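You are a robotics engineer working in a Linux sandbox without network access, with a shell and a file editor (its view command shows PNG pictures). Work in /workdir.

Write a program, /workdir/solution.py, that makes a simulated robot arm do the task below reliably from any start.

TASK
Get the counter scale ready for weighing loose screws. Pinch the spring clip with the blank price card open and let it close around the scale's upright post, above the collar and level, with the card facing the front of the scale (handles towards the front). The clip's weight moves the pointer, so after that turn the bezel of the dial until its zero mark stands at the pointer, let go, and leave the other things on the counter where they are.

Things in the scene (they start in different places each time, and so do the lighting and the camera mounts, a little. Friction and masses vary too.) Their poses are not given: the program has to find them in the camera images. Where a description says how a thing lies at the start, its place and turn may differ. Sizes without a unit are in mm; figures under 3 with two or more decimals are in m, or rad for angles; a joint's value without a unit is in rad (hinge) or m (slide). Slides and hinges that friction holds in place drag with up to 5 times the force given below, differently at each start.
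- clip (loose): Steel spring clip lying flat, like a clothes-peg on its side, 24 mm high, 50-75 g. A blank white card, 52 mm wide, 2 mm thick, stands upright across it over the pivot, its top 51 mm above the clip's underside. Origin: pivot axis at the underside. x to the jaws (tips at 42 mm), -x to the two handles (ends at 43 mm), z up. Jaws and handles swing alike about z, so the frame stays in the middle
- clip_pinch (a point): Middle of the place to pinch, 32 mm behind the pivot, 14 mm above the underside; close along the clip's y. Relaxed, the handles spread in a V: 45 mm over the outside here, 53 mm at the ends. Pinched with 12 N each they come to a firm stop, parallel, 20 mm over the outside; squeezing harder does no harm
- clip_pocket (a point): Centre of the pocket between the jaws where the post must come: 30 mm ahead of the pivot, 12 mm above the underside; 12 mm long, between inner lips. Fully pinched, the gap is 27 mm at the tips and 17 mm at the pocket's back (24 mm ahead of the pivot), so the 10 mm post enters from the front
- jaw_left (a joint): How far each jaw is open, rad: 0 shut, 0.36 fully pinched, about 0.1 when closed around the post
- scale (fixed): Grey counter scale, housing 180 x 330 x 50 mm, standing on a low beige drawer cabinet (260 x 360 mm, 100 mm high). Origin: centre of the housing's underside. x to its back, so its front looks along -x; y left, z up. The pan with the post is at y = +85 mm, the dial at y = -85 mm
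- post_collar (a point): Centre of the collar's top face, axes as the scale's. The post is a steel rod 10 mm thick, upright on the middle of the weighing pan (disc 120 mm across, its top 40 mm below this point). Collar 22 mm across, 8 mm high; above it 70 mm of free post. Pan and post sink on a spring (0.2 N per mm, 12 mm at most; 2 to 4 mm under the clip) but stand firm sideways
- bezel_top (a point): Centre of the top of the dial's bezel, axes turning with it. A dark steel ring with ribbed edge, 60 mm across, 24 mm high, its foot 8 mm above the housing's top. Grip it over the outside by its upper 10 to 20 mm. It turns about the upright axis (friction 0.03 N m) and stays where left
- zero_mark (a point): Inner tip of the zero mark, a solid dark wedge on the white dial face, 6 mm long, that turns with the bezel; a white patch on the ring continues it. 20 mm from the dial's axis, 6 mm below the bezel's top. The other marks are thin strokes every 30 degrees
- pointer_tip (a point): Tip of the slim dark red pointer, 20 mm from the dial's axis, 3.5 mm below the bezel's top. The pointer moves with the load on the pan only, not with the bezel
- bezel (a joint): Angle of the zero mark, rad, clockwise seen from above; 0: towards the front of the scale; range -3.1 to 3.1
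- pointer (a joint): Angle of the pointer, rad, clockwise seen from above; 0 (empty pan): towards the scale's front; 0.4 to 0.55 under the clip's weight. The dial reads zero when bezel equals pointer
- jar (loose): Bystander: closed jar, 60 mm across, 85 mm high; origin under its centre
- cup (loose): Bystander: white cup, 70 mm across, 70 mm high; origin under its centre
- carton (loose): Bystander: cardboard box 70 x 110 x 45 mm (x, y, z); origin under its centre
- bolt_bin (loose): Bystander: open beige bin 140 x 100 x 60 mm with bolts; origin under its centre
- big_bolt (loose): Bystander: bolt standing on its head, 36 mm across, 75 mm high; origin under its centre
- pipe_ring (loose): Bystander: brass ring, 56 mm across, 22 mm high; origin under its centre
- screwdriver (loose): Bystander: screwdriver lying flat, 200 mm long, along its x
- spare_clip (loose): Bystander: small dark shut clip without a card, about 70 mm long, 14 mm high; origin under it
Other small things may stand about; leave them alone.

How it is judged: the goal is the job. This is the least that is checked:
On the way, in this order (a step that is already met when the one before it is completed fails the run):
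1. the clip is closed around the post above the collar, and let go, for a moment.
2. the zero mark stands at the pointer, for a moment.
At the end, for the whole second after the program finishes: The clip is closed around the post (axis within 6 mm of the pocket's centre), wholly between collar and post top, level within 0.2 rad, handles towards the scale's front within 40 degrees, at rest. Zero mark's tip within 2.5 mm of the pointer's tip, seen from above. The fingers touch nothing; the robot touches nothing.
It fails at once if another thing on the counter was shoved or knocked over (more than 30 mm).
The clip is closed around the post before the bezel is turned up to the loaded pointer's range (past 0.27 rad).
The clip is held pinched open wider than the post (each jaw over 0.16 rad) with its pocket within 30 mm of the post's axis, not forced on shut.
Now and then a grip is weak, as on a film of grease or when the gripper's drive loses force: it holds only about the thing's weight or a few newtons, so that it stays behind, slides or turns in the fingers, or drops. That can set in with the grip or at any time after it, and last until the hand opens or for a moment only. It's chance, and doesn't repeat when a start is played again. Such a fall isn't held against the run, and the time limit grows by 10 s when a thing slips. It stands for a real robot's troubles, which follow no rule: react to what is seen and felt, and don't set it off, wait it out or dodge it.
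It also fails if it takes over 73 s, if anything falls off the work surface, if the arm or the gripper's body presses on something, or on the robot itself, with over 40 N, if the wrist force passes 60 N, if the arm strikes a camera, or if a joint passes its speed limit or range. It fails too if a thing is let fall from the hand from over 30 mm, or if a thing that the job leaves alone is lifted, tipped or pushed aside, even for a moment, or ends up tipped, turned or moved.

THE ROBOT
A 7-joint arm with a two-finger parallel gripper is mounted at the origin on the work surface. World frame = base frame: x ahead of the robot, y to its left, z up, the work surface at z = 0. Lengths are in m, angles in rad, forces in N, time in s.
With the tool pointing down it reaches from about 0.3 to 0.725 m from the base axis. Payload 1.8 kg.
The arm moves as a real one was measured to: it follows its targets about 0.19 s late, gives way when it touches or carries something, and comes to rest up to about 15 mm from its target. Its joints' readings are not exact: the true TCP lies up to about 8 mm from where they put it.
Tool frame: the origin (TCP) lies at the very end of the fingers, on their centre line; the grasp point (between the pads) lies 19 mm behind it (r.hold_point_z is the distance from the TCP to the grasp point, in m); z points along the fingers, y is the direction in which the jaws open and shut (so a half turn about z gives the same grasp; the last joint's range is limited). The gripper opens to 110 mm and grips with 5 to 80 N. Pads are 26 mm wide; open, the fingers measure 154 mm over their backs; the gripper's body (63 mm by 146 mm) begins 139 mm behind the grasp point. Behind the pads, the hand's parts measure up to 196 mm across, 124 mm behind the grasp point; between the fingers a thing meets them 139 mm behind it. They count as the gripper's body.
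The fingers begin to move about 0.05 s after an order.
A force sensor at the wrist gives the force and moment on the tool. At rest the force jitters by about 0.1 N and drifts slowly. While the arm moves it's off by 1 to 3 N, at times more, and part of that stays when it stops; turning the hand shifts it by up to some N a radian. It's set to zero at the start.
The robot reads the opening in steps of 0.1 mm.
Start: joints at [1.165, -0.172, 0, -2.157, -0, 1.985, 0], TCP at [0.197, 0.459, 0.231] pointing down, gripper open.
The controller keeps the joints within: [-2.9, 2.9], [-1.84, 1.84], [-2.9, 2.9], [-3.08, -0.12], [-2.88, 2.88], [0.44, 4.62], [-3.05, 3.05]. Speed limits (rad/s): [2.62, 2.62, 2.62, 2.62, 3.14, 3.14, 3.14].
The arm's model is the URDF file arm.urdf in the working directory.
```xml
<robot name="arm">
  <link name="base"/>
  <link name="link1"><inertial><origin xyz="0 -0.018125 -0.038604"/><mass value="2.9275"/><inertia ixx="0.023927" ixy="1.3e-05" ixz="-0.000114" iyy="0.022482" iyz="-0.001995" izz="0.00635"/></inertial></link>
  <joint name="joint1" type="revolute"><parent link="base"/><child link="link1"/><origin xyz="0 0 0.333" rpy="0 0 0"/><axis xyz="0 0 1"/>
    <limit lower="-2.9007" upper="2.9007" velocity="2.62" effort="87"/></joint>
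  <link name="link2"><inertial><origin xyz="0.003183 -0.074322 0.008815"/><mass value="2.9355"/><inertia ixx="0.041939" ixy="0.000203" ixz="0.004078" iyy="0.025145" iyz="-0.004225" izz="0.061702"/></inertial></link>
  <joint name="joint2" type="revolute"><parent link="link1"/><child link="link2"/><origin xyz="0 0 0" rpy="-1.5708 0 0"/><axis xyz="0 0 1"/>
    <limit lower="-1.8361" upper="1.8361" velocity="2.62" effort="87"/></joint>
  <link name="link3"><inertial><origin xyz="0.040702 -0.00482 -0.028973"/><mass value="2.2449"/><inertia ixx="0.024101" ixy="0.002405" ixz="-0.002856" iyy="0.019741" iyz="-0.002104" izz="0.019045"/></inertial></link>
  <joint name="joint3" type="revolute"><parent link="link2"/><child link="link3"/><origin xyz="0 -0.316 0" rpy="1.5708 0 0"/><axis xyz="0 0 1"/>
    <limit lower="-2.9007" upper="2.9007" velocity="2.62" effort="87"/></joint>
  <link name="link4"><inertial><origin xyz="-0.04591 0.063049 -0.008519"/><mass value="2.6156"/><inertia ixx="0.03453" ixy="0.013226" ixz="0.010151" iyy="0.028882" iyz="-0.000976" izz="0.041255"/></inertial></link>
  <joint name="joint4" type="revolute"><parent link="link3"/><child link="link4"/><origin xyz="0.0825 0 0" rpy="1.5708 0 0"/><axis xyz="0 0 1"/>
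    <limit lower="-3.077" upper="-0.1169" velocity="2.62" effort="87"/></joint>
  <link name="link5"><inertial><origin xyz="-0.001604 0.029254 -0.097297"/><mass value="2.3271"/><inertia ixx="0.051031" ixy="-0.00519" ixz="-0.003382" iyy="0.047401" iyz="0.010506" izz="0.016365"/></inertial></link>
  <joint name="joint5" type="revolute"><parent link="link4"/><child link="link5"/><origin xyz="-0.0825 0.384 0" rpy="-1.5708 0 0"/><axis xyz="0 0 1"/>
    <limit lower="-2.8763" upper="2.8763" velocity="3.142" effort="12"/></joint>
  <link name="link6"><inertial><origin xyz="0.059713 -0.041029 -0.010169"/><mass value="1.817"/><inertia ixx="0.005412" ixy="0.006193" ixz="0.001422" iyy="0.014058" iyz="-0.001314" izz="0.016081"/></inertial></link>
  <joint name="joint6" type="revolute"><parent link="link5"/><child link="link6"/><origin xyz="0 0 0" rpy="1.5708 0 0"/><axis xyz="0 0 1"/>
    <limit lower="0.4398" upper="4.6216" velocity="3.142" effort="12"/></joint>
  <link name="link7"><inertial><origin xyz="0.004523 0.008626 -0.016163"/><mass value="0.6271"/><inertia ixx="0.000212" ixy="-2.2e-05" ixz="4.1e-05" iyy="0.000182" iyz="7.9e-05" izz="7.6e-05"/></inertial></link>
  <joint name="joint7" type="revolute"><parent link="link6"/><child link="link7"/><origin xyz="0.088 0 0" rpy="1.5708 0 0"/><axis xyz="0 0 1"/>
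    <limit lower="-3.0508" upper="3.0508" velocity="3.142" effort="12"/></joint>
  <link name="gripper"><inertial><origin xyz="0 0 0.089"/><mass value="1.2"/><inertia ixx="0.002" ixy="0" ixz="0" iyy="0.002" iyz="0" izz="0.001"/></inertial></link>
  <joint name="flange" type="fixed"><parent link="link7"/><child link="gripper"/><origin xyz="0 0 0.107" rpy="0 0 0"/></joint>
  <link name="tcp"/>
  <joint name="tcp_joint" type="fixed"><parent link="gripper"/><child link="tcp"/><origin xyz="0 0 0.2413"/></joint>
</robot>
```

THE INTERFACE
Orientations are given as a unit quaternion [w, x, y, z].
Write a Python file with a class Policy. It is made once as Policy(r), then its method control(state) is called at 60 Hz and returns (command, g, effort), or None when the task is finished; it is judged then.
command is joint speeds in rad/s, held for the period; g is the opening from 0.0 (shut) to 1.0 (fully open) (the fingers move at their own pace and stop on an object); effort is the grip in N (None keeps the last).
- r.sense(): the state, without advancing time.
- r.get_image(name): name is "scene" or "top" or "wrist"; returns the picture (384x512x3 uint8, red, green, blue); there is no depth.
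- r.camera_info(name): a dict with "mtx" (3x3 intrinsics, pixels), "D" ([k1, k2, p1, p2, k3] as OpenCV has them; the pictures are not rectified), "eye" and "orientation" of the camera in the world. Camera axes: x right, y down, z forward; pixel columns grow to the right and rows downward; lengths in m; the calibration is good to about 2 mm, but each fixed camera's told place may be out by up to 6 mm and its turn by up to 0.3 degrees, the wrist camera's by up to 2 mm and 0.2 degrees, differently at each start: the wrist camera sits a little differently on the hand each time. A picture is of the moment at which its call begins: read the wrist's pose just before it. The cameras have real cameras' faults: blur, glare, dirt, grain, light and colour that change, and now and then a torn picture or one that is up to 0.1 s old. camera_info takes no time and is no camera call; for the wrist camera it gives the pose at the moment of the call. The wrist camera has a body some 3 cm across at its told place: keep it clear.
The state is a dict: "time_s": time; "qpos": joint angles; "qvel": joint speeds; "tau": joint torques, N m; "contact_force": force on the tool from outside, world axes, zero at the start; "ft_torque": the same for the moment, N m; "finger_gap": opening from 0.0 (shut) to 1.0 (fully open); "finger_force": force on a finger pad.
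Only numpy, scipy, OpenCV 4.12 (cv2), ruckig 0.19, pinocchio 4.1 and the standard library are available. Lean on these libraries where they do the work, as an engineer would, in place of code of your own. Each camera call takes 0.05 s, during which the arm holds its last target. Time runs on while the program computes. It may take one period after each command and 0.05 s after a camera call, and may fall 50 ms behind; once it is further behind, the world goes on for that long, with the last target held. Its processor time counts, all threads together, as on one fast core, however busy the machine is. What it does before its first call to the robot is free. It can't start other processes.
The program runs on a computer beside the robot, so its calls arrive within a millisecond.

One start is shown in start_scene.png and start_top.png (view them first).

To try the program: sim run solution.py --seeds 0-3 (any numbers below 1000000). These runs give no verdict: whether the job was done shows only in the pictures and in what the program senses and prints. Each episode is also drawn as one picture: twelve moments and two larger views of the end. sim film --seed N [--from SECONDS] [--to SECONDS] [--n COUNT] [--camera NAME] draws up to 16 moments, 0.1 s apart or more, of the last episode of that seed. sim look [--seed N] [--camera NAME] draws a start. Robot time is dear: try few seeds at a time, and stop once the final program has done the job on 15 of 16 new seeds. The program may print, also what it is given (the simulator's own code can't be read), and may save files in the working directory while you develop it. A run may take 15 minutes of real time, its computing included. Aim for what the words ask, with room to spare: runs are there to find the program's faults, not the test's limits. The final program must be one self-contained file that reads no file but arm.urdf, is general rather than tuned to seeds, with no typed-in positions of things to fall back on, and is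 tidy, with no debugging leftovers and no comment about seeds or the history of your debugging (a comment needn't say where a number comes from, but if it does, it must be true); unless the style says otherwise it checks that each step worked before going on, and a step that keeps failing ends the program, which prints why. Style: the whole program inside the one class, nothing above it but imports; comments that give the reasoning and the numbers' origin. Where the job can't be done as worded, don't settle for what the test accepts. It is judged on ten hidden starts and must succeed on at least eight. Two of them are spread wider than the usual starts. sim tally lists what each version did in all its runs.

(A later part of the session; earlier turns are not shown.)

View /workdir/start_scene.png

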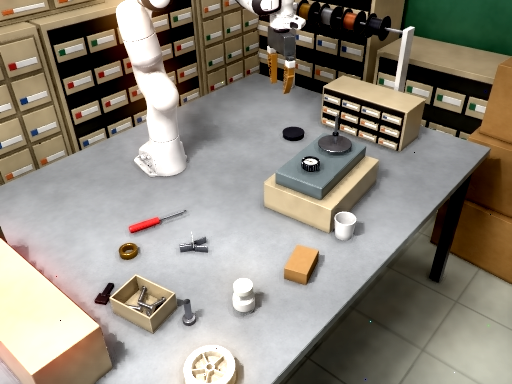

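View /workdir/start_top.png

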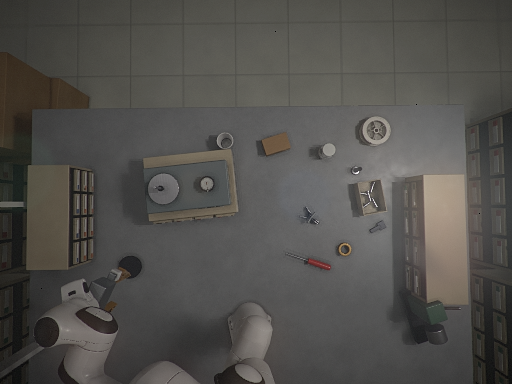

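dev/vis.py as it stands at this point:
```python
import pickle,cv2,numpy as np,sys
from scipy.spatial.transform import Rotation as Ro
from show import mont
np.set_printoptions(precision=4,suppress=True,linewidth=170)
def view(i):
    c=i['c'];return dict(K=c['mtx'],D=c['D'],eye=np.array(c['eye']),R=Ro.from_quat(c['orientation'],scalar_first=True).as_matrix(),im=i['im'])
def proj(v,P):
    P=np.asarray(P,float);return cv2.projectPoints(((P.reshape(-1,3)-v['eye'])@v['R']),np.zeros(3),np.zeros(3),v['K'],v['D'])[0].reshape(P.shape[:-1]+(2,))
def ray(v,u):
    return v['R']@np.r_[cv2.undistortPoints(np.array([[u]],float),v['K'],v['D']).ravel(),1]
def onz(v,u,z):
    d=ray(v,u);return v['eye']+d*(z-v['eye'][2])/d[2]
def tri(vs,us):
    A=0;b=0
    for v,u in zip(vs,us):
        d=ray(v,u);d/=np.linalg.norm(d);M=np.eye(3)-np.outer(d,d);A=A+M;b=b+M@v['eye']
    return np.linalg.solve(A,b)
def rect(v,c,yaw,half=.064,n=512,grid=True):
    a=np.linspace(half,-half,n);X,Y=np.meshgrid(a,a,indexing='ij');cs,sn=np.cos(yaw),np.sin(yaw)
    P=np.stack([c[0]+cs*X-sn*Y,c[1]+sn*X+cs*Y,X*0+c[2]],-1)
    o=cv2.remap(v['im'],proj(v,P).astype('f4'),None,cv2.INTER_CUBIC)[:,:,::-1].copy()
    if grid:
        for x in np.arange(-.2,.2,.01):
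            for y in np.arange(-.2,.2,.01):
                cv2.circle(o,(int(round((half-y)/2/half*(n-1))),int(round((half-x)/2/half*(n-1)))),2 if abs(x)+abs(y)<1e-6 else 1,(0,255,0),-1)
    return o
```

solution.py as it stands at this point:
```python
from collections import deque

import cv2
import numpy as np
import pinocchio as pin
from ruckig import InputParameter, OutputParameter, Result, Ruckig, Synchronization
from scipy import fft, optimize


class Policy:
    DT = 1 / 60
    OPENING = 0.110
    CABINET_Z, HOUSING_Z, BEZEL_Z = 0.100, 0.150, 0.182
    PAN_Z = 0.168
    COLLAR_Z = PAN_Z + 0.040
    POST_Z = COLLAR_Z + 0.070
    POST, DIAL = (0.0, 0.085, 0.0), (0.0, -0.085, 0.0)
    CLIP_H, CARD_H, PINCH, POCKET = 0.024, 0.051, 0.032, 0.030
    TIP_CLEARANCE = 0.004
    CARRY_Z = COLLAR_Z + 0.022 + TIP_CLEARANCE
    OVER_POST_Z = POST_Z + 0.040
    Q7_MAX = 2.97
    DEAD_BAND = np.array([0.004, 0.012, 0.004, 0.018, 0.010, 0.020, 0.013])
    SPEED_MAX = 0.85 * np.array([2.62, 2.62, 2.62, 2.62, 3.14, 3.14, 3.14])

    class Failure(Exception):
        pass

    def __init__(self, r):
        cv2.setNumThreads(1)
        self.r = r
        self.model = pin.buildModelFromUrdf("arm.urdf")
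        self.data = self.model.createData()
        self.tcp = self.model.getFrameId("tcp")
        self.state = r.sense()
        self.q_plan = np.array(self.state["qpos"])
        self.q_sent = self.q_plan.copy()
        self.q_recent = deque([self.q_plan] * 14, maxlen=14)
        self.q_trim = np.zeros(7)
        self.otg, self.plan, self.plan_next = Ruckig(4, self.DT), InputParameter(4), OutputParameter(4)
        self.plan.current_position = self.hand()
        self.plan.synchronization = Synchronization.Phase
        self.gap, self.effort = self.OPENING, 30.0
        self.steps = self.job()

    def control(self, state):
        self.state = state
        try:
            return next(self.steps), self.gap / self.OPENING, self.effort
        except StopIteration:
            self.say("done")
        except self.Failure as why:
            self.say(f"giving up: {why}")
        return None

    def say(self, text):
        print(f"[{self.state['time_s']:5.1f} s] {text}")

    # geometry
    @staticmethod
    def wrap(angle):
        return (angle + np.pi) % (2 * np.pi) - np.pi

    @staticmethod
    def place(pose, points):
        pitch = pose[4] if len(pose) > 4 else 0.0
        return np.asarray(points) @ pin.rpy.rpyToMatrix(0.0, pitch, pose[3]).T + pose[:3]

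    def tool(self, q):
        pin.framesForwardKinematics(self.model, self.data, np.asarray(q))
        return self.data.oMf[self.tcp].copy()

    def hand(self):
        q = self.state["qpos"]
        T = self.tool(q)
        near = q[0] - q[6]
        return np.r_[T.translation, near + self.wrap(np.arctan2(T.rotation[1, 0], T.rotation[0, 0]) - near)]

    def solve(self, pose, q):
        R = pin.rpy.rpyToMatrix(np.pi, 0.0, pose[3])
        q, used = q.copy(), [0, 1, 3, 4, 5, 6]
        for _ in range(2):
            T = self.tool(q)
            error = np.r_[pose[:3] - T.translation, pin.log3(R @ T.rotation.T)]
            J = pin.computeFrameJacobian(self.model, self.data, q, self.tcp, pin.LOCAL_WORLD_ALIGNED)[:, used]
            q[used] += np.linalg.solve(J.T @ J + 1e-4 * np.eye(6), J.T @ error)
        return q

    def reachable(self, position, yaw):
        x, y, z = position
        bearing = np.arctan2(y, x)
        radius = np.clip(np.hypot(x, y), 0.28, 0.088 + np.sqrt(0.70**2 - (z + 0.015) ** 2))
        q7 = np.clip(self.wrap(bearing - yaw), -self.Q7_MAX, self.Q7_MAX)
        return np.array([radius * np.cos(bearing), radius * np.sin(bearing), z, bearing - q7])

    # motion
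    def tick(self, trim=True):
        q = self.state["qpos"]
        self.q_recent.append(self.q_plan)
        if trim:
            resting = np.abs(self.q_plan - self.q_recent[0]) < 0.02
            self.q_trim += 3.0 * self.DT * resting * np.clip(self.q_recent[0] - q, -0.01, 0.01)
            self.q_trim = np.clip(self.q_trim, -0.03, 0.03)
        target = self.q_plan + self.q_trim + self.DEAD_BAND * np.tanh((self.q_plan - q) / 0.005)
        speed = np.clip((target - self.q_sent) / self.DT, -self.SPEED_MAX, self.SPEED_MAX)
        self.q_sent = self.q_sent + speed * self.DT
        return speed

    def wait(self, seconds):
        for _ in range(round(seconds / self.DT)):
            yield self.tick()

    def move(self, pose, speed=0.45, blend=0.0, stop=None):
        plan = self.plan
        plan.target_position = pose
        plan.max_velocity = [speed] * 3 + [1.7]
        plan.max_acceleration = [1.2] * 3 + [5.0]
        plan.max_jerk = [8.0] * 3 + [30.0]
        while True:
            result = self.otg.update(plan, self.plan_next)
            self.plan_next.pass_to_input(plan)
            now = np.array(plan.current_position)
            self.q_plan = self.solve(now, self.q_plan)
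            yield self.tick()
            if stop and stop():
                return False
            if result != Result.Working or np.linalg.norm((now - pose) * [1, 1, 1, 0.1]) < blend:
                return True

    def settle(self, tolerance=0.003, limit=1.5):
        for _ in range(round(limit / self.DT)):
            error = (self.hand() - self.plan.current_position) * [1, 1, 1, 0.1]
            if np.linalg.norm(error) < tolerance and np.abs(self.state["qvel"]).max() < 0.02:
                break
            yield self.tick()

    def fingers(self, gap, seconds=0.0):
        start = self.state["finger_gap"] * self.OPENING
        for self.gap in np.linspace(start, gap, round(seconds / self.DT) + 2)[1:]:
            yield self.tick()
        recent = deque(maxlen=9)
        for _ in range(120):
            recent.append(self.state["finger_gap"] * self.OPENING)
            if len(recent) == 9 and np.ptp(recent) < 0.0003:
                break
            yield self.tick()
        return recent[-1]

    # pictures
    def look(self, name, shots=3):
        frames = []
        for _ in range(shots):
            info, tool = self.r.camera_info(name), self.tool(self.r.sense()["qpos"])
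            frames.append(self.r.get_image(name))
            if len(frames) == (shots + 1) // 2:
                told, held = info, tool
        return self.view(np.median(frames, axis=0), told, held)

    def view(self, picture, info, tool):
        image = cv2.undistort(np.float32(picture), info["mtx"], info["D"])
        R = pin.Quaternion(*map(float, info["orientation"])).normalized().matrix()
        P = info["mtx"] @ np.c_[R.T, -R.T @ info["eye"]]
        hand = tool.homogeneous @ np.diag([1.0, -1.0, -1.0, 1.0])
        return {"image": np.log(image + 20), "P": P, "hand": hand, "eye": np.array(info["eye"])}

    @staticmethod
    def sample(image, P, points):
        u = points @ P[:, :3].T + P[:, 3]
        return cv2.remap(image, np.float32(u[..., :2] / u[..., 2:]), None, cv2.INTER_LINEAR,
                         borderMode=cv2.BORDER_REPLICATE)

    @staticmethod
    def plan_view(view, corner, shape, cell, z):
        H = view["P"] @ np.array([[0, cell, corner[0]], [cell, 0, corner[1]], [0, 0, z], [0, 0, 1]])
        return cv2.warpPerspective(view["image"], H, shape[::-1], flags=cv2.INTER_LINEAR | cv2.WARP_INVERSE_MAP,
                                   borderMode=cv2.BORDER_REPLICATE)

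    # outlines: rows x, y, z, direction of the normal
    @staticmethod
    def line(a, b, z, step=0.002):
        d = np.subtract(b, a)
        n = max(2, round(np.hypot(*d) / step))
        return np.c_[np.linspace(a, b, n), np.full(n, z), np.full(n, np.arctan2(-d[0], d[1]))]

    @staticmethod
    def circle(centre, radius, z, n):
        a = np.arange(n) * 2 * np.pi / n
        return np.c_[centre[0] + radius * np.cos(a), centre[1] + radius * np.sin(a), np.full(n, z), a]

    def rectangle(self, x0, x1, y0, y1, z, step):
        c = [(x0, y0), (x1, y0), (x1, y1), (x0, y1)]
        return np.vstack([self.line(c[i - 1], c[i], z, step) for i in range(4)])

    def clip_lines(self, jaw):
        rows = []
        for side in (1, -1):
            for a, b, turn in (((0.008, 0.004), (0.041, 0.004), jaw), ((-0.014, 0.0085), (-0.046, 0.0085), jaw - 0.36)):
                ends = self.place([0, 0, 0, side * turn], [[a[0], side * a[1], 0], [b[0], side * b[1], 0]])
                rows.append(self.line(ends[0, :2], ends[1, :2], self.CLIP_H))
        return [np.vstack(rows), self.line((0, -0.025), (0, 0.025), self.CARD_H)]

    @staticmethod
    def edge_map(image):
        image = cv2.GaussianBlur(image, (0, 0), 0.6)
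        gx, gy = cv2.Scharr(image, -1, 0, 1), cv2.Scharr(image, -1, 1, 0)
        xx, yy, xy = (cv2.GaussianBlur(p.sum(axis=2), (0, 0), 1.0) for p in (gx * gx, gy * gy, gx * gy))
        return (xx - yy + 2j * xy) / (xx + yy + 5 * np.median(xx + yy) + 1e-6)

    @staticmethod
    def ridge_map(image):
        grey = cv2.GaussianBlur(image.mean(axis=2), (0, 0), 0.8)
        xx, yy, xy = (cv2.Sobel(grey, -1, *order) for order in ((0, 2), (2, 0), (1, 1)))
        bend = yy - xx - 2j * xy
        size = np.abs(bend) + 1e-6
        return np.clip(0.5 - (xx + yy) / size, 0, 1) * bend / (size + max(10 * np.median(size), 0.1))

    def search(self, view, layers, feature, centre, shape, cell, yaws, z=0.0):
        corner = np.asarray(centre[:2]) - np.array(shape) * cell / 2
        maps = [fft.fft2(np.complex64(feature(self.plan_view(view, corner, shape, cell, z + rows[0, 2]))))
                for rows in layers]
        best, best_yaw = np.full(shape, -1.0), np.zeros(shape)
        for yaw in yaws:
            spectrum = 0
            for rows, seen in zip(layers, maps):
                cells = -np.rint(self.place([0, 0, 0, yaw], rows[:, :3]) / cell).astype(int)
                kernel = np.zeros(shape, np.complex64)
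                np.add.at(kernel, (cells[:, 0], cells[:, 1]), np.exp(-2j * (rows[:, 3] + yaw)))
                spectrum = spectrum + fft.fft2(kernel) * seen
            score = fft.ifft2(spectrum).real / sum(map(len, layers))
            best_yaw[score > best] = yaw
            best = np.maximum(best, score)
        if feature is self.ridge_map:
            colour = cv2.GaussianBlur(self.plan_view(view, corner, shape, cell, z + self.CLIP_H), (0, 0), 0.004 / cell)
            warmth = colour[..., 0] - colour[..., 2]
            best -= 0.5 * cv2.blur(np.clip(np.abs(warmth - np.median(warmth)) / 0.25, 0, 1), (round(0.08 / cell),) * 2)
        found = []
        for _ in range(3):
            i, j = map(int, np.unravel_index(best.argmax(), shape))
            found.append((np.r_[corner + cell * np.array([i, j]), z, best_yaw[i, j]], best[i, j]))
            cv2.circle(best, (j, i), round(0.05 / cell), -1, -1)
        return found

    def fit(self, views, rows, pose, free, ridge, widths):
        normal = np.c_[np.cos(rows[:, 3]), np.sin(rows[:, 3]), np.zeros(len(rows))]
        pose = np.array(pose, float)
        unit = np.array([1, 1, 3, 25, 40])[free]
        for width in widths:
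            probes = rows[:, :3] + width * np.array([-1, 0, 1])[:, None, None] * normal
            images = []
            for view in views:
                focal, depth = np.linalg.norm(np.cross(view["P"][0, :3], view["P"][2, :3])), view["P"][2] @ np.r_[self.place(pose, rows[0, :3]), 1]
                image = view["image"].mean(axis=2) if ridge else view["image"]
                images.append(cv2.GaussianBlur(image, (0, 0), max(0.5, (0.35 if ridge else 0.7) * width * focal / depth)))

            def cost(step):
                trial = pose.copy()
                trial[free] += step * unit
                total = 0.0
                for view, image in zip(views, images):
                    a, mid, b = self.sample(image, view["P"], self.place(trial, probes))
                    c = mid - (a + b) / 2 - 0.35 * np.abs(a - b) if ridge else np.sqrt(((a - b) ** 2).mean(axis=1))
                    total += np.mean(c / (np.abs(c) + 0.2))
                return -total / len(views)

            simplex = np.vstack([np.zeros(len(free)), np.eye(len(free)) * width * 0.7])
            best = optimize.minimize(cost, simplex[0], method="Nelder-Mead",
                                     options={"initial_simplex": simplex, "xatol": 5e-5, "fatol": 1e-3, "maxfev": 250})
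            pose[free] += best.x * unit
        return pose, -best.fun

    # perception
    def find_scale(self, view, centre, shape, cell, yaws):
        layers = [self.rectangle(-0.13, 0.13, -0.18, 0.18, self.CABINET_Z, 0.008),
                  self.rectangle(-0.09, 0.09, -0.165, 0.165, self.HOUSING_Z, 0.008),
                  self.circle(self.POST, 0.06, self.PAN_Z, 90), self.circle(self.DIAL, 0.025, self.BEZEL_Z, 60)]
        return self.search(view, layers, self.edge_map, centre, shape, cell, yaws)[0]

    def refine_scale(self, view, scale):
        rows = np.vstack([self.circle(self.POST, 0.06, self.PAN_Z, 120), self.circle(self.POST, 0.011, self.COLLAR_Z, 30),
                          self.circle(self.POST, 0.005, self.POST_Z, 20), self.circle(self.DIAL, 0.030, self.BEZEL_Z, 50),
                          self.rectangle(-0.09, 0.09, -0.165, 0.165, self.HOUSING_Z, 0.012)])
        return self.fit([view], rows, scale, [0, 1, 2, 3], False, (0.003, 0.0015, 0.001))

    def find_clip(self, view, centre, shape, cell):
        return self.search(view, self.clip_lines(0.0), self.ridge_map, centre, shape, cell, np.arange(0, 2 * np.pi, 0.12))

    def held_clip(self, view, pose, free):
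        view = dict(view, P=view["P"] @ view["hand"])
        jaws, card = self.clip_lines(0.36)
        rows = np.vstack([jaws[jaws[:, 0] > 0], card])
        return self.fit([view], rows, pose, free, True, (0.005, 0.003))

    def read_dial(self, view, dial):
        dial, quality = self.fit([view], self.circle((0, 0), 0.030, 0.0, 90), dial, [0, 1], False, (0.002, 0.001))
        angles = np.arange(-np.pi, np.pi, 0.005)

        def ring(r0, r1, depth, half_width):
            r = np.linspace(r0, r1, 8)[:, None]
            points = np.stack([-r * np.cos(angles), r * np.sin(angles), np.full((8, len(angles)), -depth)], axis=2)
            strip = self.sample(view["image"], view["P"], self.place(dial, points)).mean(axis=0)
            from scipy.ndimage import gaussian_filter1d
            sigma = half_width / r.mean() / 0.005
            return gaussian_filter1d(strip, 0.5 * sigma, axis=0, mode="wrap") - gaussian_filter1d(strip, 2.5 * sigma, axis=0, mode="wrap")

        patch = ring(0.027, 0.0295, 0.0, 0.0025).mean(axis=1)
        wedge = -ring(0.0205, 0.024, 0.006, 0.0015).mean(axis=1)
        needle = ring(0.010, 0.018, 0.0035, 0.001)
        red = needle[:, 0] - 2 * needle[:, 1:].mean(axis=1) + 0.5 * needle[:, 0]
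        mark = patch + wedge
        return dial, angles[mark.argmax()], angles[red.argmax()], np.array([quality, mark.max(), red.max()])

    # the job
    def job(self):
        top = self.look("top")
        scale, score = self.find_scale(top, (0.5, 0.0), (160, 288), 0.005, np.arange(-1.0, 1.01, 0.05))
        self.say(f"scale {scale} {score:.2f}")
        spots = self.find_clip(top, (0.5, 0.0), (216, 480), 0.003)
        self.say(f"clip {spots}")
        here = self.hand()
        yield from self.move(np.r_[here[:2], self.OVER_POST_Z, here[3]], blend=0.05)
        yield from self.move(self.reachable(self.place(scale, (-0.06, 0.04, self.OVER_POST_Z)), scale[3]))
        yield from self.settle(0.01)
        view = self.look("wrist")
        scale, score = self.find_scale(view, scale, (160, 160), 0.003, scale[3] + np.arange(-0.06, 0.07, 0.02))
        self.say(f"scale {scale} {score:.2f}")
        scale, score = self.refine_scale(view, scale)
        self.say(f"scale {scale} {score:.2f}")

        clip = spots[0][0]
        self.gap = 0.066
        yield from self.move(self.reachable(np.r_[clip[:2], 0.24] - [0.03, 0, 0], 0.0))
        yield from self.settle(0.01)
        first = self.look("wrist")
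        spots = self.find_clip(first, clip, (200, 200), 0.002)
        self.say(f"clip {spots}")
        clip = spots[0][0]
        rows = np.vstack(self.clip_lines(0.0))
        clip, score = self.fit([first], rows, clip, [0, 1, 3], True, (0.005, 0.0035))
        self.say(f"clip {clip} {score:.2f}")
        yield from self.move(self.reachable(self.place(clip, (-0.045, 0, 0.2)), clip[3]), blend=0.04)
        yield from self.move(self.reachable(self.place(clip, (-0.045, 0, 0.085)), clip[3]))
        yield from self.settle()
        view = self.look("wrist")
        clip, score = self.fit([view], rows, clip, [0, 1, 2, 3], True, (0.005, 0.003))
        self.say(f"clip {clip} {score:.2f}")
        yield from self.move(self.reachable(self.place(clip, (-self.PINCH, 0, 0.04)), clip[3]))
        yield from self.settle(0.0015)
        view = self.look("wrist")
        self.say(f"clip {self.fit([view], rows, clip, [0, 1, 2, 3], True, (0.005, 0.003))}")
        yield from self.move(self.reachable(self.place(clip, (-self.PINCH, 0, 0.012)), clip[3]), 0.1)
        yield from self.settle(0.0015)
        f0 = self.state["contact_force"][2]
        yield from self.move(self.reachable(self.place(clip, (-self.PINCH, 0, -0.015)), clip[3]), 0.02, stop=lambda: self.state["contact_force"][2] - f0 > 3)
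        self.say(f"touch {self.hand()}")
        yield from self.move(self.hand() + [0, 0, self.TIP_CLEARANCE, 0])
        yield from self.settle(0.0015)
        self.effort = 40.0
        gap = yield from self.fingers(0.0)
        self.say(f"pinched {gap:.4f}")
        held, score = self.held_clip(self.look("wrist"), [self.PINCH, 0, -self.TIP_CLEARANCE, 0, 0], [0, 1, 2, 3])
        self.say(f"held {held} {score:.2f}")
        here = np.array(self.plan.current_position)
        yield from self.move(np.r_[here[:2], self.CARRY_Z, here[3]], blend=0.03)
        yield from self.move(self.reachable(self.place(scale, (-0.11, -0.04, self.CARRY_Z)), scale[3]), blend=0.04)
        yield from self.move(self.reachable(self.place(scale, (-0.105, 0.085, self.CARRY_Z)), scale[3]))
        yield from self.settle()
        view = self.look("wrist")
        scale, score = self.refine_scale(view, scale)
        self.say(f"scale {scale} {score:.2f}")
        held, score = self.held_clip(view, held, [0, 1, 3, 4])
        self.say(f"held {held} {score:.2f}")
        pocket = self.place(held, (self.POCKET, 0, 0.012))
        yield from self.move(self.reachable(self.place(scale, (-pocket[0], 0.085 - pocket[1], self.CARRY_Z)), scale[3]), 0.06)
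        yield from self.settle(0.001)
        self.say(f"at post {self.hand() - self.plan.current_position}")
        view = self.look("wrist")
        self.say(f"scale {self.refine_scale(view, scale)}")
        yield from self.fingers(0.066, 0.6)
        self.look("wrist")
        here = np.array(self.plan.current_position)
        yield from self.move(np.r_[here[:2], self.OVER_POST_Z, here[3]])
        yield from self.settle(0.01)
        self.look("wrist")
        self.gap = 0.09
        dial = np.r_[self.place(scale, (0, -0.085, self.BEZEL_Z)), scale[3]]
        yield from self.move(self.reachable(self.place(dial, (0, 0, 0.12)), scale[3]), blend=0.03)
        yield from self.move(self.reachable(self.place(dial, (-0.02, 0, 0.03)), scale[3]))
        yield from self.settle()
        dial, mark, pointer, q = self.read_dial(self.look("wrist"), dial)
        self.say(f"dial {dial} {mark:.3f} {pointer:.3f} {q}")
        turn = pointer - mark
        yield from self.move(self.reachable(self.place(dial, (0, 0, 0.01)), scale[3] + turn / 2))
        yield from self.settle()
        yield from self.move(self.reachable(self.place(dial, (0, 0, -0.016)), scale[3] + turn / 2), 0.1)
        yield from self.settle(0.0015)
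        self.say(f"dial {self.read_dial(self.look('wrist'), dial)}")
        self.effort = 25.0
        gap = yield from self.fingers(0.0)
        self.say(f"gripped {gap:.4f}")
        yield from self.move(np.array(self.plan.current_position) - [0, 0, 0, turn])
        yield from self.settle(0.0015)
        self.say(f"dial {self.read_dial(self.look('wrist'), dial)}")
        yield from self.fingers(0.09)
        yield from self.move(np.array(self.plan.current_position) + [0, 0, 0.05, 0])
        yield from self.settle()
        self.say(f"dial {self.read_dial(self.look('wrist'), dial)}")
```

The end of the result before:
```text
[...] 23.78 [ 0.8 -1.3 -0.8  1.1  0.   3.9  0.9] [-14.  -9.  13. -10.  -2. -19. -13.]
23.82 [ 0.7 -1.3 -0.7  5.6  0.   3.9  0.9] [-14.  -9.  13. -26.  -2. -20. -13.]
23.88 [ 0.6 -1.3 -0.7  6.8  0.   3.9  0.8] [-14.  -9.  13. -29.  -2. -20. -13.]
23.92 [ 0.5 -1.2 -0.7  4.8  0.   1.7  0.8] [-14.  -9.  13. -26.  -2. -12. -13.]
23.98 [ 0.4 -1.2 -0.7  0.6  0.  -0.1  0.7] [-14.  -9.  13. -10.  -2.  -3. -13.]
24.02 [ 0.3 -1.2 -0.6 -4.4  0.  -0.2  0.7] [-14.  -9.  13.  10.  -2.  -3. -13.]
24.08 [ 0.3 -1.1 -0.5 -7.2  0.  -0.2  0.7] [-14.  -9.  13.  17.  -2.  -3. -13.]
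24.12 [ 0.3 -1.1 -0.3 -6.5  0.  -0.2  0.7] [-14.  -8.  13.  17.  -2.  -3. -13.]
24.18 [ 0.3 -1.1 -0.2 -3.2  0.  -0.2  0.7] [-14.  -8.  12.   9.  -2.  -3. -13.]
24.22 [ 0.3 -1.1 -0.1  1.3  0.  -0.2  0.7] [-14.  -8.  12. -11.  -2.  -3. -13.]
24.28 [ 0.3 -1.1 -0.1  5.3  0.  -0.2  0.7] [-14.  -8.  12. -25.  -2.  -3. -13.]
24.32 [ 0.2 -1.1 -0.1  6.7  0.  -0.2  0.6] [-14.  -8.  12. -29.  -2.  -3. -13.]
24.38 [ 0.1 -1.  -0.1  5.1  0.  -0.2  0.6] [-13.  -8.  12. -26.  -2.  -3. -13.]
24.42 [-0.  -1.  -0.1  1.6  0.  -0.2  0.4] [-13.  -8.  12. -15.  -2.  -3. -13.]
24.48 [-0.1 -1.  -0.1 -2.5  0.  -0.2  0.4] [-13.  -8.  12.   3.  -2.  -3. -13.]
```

```bash
cd /workdir; python - <<'E'
s=open('solution.py').read()
s=s.replace("[0.004, 0.012, 0.004, 0.018, 0.010, 0.020, 0.013]","[0.004, 0.007, 0.005, 0.010, 0.010, 0.017, 0.011]")
s=s.replace("""            self.q_trim += 3.0 * self.DT * resting * np.clip(self.q_recent[0] - q, -0.01, 0.01)
""","""            stuck = np.abs(self.state["qvel"]) < 0.03
            creep = 0.04 * np.tanh((self.q_recent[0] - q) / 0.005)
            self.q_trim += self.DT * np.where(resting, creep * stuck, 2.0 * (self.SAG - self.q_trim))
""")
s=s.replace("    SPEED_MAX =","    SAG = np.array([0.0, -0.010, 0.0, -0.004, 0.0, -0.002, 0.0])\n    SPEED_MAX =")
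s=s.replace("    # perception\n",'''    def snap(self, view, rows, pose, free, reaches):
        normal = np.c_[np.cos(rows[:, 3]), np.sin(rows[:, 3]), np.zeros(len(rows))]
        pose, P = np.array(pose, float), view["P"]
        image = cv2.GaussianBlur(view["image"], (0, 0), 0.8)
        pixel = (P[2] @ np.r_[self.place(pose, rows[:, :3].mean(axis=0)), 1]) / view["focal"]

        def project(at, points):
            u = self.place(at, points) @ P[:, :3].T + P[:, 3]
            return u[:, :2] / u[:, 2:]

        for reach in reaches:
            offsets = np.arange(-reach, reach + 1e-9, pixel / 4)
            probes = self.place(pose, rows[:, None, :3] + offsets[:, None] * normal[:, None])
            across = self.place(np.r_[0, 0, 0, pose[3:]], normal)[:, None] * pixel
            step = self.sample(image, P, probes + across) - self.sample(image, P, probes - across)
            contrast = np.sqrt((step ** 2).mean(axis=2))
            peak = np.zeros_like(contrast, bool)
            peak[:, 1:-1] = (contrast[:, 1:-1] >= contrast[:, :-2]) & (contrast[:, 1:-1] > contrast[:, 2:])
            strength = peak * contrast / (contrast + 0.1)
            pick = (strength * np.exp(-(offsets / reach) ** 2)).argmax(axis=1)
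            weight = strength[np.arange(len(rows)), pick]
            seen = project(pose, rows[:, :3] + offsets[pick, None] * normal)
            along = project(pose, rows[:, :3] + 0.001 * np.cross(normal, [0, 0, 1])) - project(pose, rows[:, :3])
            out = along[:, ::-1] * [1, -1] / np.linalg.norm(along, axis=1)[:, None]

            def misses(values):
                trial = pose.copy()
                trial[free] = values
                return ((project(trial, rows[:, :3]) - seen) * out).sum(axis=1)

            soft = max(0.5, 0.2 * reach / pixel)
            pose[free] = optimize.least_squares(lambda v: np.sqrt(weight) * misses(v), pose[free], loss="cauchy",
                                                f_scale=soft * 0.7, x_scale="jac", max_nfev=12).x
        return pose, np.mean((np.abs(misses(pose[free])) < 0.8) * weight)

    # perception
''')
s=s.replace('''"hand": hand,''','''"hand": hand, "focal": info["mtx"][0, 0],''')
open('solution.py','w').write(s)
E
cat > dev/off.py <<'E'
import os,sys;sys.path[:0]=['/workdir','/workdir/dev'];os.chdir('/workdir')
from vis import *
import pinocchio as pin,time
from solution import Policy
S=Policy.__new__(Policy);cv2.setNumThreads(1)
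def load(tag):
    L,I=pickle.load(open(f'd/{tag}.pk','rb'));return L,I,[S.view(i['im'],i['c'],pin.SE3(i['T'])) for i in I]
def over(v,rows,pose,half=70,n=512,c=None):
    u=S.place(pose,rows[:,:3])@v['P'][:,:3].T+v['P'][:,3];u=u[:,:2]/u[:,2:]
    c=(u.max(0)+u.min(0))/2;k=n/2/half
    im=cv2.warpAffine(np.clip(np.exp(v['image'])-20,0,255).astype('u1')[:,:,::-1],np.array([[k,0,n/2-k*c[0]],[0,k,n/2-k*c[1]]]),(n,n),flags=cv2.INTER_CUBIC)
    for p in (u-c)*k+n/2: cv2.circle(im,(int(round(p[0])),int(round(p[1]))),1,(0,255,0),-1)
    return im
E
cd dev; python -c "
from off import *
L,I,V=load(83299)
pan=S.circle((0,0),.06,.168,120);col=S.circle((0,0),.011,.208,40);pt=S.circle((0,0),.005,.278,20)
hs=S.rectangle(-.09,.09,-.165,.165,.15,.005)
o=[]
for k in (1,6,7,8,9):
    t=time.time();p,q=S.snap(V[k],pan,[.452,.323,0,0],[0,1,2],(.008,.004,.002));t=time.time()-t
    print(k,p,q,t,S.snap(V[k],col,p,[0,1,2],(.003,.002)),S.snap(V[k],hs,[.464,.237,0,.165],[0,1,2,3],(.008,.004,.002)))
    o.append(over(V[k],np.vstack([pan,col,pt]),p))
mont(o)
"
```

View /workdir/m.png

```text
1 [0.451  0.3211 0.0001 0.    ] 0.7380813 0.0330507755279541 (array([ 0.4504,  0.3216, -0.0048,  0.    ]), np.float32(0.61894065)) (array([ 0.463 ,  0.2352, -0.0083,  0.1501]), np.float32(0.43412122))
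6 [0.4512 0.3233 0.0016 0.    ] 0.6345825 0.016585826873779297 (array([ 0.4513,  0.3241, -0.0036,  0.    ]), np.float32(0.61716545)) (array([ 0.464 ,  0.2385, -0.0018,  0.1569]), np.float32(0.15671778))
7 [0.4515 0.3224 0.0006 0.    ] 0.55869883 0.014477014541625977 (array([ 0.4506,  0.3231, -0.0056,  0.    ]), np.float32(0.6088909)) (array([ 0.465 ,  0.2372, -0.0017,  0.152 ]), np.float32(0.37773615))
8 [0.4512 0.3223 0.0011 0.    ] 0.70884806 0.015146732330322266 (array([ 0.4506,  0.3226, -0.0043,  0.    ]), np.float32(0.55510217)) (array([ 0.465 ,  0.2369, -0.0018,  0.1518]), np.float32(0.38632673))
9 [0.4521 0.3218 0.0002 0.    ] 0.718999 0.014848470687866211 (array([ 0.4516,  0.3222, -0.0043,  0.    ]), np.float32(0.6318604)) (array([ 0.4636,  0.2385, -0.0075,  0.1496]), np.float32(0.42614794))
```

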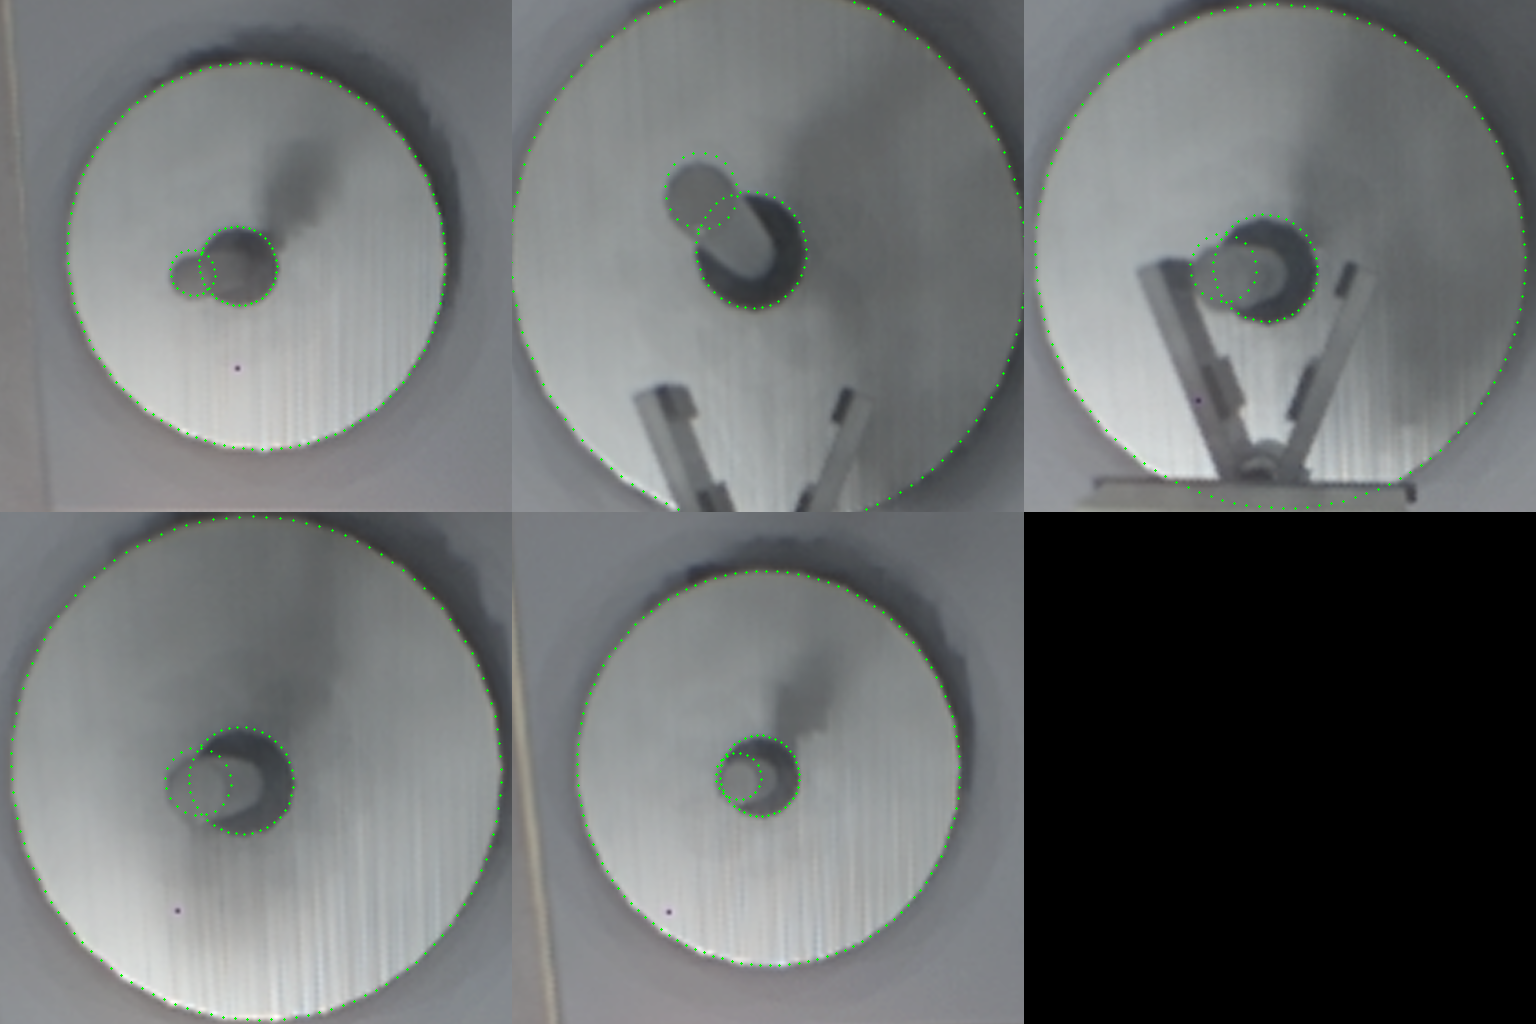

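```bash
cd /workdir; python - <<'E'
s=open('solution.py').read()
a=s.index("    def fit(self");b=s.index("    def snap(self")
s=s[:a]+s[b:]
s=s.replace("from scipy import fft, optimize","from scipy import fft, ndimage, optimize")
s=s.replace("    @staticmethod\n    def edge_map",'''    def clip_edges(self, jaw, handles=True):
        parts = [((0.008, y), (0.041, y), jaw) for y in (0.002, 0.006)]
        if handles:
            parts += [((-0.016, y), (-0.045, y), jaw - 0.36) for y in (0.007, 0.010)]
        rows = [self.line((x, -0.024), (x, 0.024), z) for x, z in ((-0.001, self.CARD_H), (0.001, self.CARD_H))]
        for side in (1, -1):
            for a, b, turn in parts + [((0.042, 0.0025), (0.042, 0.0055), jaw)] * 4:
                ends = self.place([0, 0, 0, side * turn], [[a[0], side * a[1], 0], [b[0], side * b[1], 0]])
                rows.append(self.line(ends[0, :2], ends[1, :2], self.CLIP_H))
        return np.vstack(rows)

    @staticmethod
    def edge_map''')
a=s.index("    def refine_scale");s=s[:a]+'''    def find_post(self, view, post):
        rows = np.vstack([self.circle((0, 0), 0.06, self.PAN_Z, 120), self.circle((0, 0), 0.011, self.COLLAR_Z, 40)])
        return self.snap(view, rows, post, [0, 1, 2], (0.008, 0.004, 0.002))

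    def find_clip(self, view, centre, shape, cell, z=0.0):
        return self.search(view, self.clip_lines(0.0), self.ridge_map, centre, shape, cell, np.arange(0, 2 * np.pi, 0.12), z)

    def held_clip(self, view, guesses, free):
        view = dict(view, P=view["P"] @ view["hand"])
        rows = self.clip_edges(0.36, False)
        return max((self.snap(view, rows, guess, free, (0.003, 0.0015)) for guess in guesses), key=lambda f: f[1])

    def read_dial(self, view, dial):
        cell, corner = 0.00025, dial[:2] - 0.015
        face = self.plan_view(view, corner, (120, 120), cell, dial[2] - 0.002)
        yellow = face[..., 1] - face[..., 2] + 0.3 * (face[..., 0] - face[..., 2])
        hub = (ndimage.gaussian_filter(yellow, 6) - ndimage.gaussian_filter(yellow, 14))[20:-20, 20:-20]
        dial = np.r_[corner + cell * (20 + np.array(np.unravel_index(hub.argmax(), hub.shape))), dial[2:]]
        angles = np.arange(-np.pi, np.pi, 0.005)

        def ring(r0, r1, depth, half_width):
            r = np.linspace(r0, r1, 10)[:, None]
            points = np.stack([-r * np.cos(angles), r * np.sin(angles), np.full((10, len(angles)), -depth)], axis=2)
            strip = self.sample(view["image"], view["P"], self.place(dial, points)).mean(axis=0)
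            near, wide = (ndimage.gaussian_filter1d(strip, k * half_width / r.mean() / 0.005, axis=0, mode="wrap") for k in (0.6, 2.5))
            return near - wide

        mark = ring(0.027, 0.0305, 0.0, 0.0025).mean(axis=1) - ring(0.0205, 0.024, 0.006, 0.0015).mean(axis=1)
        needle = ring(0.008, 0.017, 0.0035, 0.001) @ [1.5, -1.5, -0.5]
        return dial, angles[mark.argmax()], angles[needle.argmax()], np.array([hub.max(), mark.max(), needle.max()])

    # the job
    def over(self, frame, x, y, z):
        return self.reachable(self.place(frame, (x, y, z)), frame[3])

    def rise(self, z, blend=0.0):
        here = np.array(self.plan.current_position)
        yield from self.move(np.r_[here[:2], max(z, here[2]), here[3]], blend=blend)

    def job(self):
        top = self.look("top")
        scale, score = self.find_scale(top, (0.5, 0.0), (160, 288), 0.005, np.arange(-1.0, 1.01, 0.05))
        self.say(f"scale {scale} {score:.2f}")
        spots = self.find_clip(top, (0.5, 0.0), (216, 480), 0.003)
        self.say(f"clip {spots}")
        yield from self.rise(self.OVER_POST_Z, 0.05)
        yield from self.move(self.over(scale, -0.06, 0.04, self.OVER_POST_Z))
        yield from self.settle(0.01)
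        view = self.look("wrist")
        scale, score = self.find_scale(view, scale, (160, 160), 0.003, scale[3] + np.arange(-0.06, 0.07, 0.02))
        self.say(f"scale {scale} {score:.2f}")
        post, score = self.find_post(view, np.r_[self.place(scale, self.POST), scale[3]])
        self.say(f"post {post} {score:.2f}")
        self.say(f"dial {self.read_dial(view, np.r_[self.place(post, (0, -0.17, self.BEZEL_Z)), scale[3]])}")

        clip = spots[0][0]
        self.gap = 0.066
        yield from self.move(self.reachable(np.r_[clip[:2], 0.24] - [0.03, 0, 0], 0.0))
        yield from self.settle(0.01)
        spots = self.find_clip(self.look("wrist"), clip, (200, 200), 0.002)
        self.say(f"clip {spots}")
        clip = spots[0][0]
        yield from self.move(self.over(clip, -0.028, 0, 0.22), blend=0.04)
        yield from self.move(self.over(clip, -0.028, 0, 0.075))
        yield from self.settle()
        view = self.look("wrist")
        clip, score = self.search(view, self.clip_lines(0), self.ridge_map, clip, (128, 128), 0.0013, clip[3] + np.arange(-0.16, 0.17, 0.04))[0]
        self.say(f"clip {clip} {score:.2f}")
        clip, score = self.snap(view, self.clip_edges(0), clip, [0, 1, 3], (0.002, 0.0012))
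        self.say(f"clip {clip} {score:.2f}")
        yield from self.move(self.over(clip, -0.028, 0, 0.04), 0.15)
        yield from self.settle(0.002)
        f0 = self.state["contact_force"][2]
        yield from self.move(self.over(clip, -0.028, 0, 0.012), 0.06, blend=0.004)
        yield from self.move(self.over(clip, -0.028, 0, -0.018), 0.02, stop=lambda: self.state["contact_force"][2] - f0 > 3)
        self.say(f"touch {self.hand()}")
        yield from self.move(np.r_[self.plan.current_position[:2], self.hand()[2] + self.TIP_CLEARANCE, self.plan.current_position[3]])
        yield from self.settle(0.0025)
        self.effort = 40.0
        gap = yield from self.fingers(0.0)
        self.say(f"pinched {gap:.4f}")
        held, score = self.held_clip(self.look("wrist"), [[x, 0, -0.003, 0, 0] for x in (0.028, 0.032, 0.036, 0.04)], [0, 1, 3])
        self.say(f"held {held} {score:.2f}")
        yield from self.rise(self.CARRY_Z, 0.03)
        yield from self.move(self.over(post, -0.11, -0.125, self.CARRY_Z), blend=0.04)
        yield from self.move(self.over(post, -0.10, 0, self.CARRY_Z))
        yield from self.settle()
        for k in range(2):
            view = self.look("wrist")
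            post, score = self.find_post(view, post)
            self.say(f"post {post} {score:.2f}")
            self.say(f"held {self.held_clip(view, [held], [0, 1, 2, 3, 4])}")
            held, score = self.held_clip(view, [held], [0, 1, 3])
            self.say(f"held {held} {score:.2f} gap {self.state['finger_gap'] * .11:.4f}")
            pocket = self.place(held, (self.POCKET, 0, 0.012))
            self.say(f"miss {(view['hand'] @ np.r_[pocket, 1])[:2] - post[:2]}")
            yield from self.move(self.over(post, -pocket[0], -pocket[1], self.CARRY_Z), 0.06)
            yield from self.settle(0.001)
        yield from self.fingers(0.066, 0.6)
        self.look("wrist")
        yield from self.rise(self.OVER_POST_Z)
        yield from self.settle(0.01)
        view = self.look("wrist")
        post, score = self.find_post(view, post)
        clip, score = self.snap(view, self.clip_edges(0.1), np.r_[self.place(post, (-0.03, 0, self.CARRY_Z - 0.006)), post[3], 0], [0, 1, 2, 3], (0.003, 0.0015))
        self.say(f"on post {clip} {score:.2f} {self.place(clip, (0.03, 0, 0)) - post[:3]}")
        self.gap = 0.09
        dial = np.r_[self.place(post, (0, -0.17, self.BEZEL_Z)), scale[3]]
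        yield from self.move(self.over(dial, 0, 0, 0.13), blend=0.03)
        yield from self.move(self.over(dial, -0.02, 0, 0.03))
        yield from self.settle()
        dial, mark, pointer, q = self.read_dial(self.look("wrist"), dial)
        self.say(f"dial {dial} {mark:.3f} {pointer:.3f} {q}")
        turn = pointer - mark
        yield from self.move(self.reachable(self.place(dial, (0, 0, 0.012)), scale[3] + turn / 2))
        yield from self.settle()
        yield from self.move(self.reachable(self.place(dial, (0, 0, -0.015)), scale[3] + turn / 2), 0.08)
        yield from self.settle(0.0015)
        self.say(f"dial {self.read_dial(self.look('wrist'), dial)}")
        self.effort = 25.0
        gap = yield from self.fingers(0.0)
        self.say(f"gripped {gap:.4f}")
        yield from self.move(np.array(self.plan.current_position) - [0, 0, 0, turn])
        yield from self.settle(0.0015)
        self.say(f"dial {self.read_dial(self.look('wrist'), dial)}")
        yield from self.fingers(0.09)
        yield from self.rise(dial[2] + 0.035)
        yield from self.settle()
        self.say(f"dial {self.read_dial(self.look('wrist'), dial)}")
'''
open('solution.py','w').write(s)
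E
cd dev; python -c "
from off import *
L,I,V=load(83299)
o=[]
for k in (3,4):
    c,sc=S.search(V[k], S.clip_lines(0), S.ridge_map, (.44,-.229), (128, 128), 0.0013, .6 + np.arange(-0.16, 0.17, 0.04))[0];print(c,sc)
    c,sc=S.snap(V[k],S.clip_edges(0),c,[0,1,3],(.002,.0012));print(c,sc);o.append(over(V[k],S.clip_edges(0),c))
for k in (5,6,7):
    h,sc=S.held_clip(V[k],[[x,0,-.003,0,0] for x in (.032,.036,.04)],[0,1,3]);print(h,sc,S.held_clip(V[k],[h],[0,1,2,3,4]),S.held_clip(V[k],[h],[0,1,3,4]))
    o.append(over(dict(V[k],P=V[k]['P']@V[k]['hand']),S.clip_edges(.36,False),h))
for k in (1,6,7,8,9,10,11,12,13): print(S.read_dial(V[k],np.array([.476,.153,.182,.155])))
mont(o)
"
```

View /workdir/m.png

```text
[ 0.4387 -0.2277  0.      0.6   ] 0.679051922634244
[ 0.4377 -0.2273  0.      0.6058] 0.62851
[ 0.4374 -0.2264  0.      0.6   ] 0.569301912561059
[ 0.4379 -0.2265  0.      0.5957] 0.5464007
[ 0.0399  0.0006 -0.003  -0.0252  0.    ] 0.66756606 (array([ 0.039 ,  0.0003,  0.0011, -0.0245,  0.0364]), np.float32(0.75073254)) (array([ 0.0395,  0.0007, -0.003 , -0.0238,  0.0103]), np.float32(0.6776295))
[ 0.0399  0.0005 -0.003  -0.0225  0.    ] 0.482716 (array([ 0.0395, -0.0001,  0.0018, -0.0191,  0.03  ]), np.float32(0.53265303)) (array([ 0.0399,  0.0006, -0.003 , -0.0231,  0.0028]), np.float32(0.46513683))
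[ 0.0399  0.0003 -0.003  -0.0163  0.    ] 0.49744302 (array([ 0.0395, -0.0002,  0.0016, -0.0161,  0.0274]), np.float32(0.5179578)) (array([ 0.0393,  0.0003, -0.003 , -0.0152,  0.012 ]), np.float32(0.45142832))
(array([0.4765, 0.1525, 0.182 , 0.155 ]), np.float64(-0.6865926535898454), np.float64(-0.1115926535898577), array([0.102, 0.642, 0.111]))
(array([0.477 , 0.1545, 0.182 , 0.155 ]), np.float64(-0.706592653589845), np.float64(-0.12159265358985749), array([0.1563, 0.735 , 0.2022]))
(array([0.477 , 0.1537, 0.182 , 0.155 ]), np.float64(-0.706592653589845), np.float64(-0.13659265358985717), array([0.1533, 0.7204, 0.1888]))
(array([0.477 , 0.1537, 0.182 , 0.155 ]), np.float64(-0.706592653589845), np.float64(-0.14159265358985706), array([0.1524, 0.7385, 0.1815]))
(array([0.4775, 0.1532, 0.182 , 0.155 ]), np.float64(-0.6965926535898452), np.float64(-0.10659265358985781), array([0.1122, 0.6647, 0.1574]))
(array([0.471 , 0.1498, 0.182 , 0.155 ]), np.float64(-0.6365926535898465), np.float64(-0.0065926535898599425), array([0.1547, 0.7064, 0.2323]))
(array([0.47 , 0.149, 0.182, 0.155]), np.float64(-0.6465926535898463), np.float64(-0.04659265358985909), array([0.1719, 0.6744, 0.2431]))
(array([0.47  , 0.1498, 0.182 , 0.155 ]), np.float64(-0.05659265358985888), np.float64(0.013407346410139631), array([0.1511, 0.3717, 0.1881]))
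(array([0.4712, 0.1493, 0.182 , 0.155 ]), np.float64(-0.05659265358985888), np.float64(0.008407346410139738), array([0.1399, 0.4038, 0.1767]))
```

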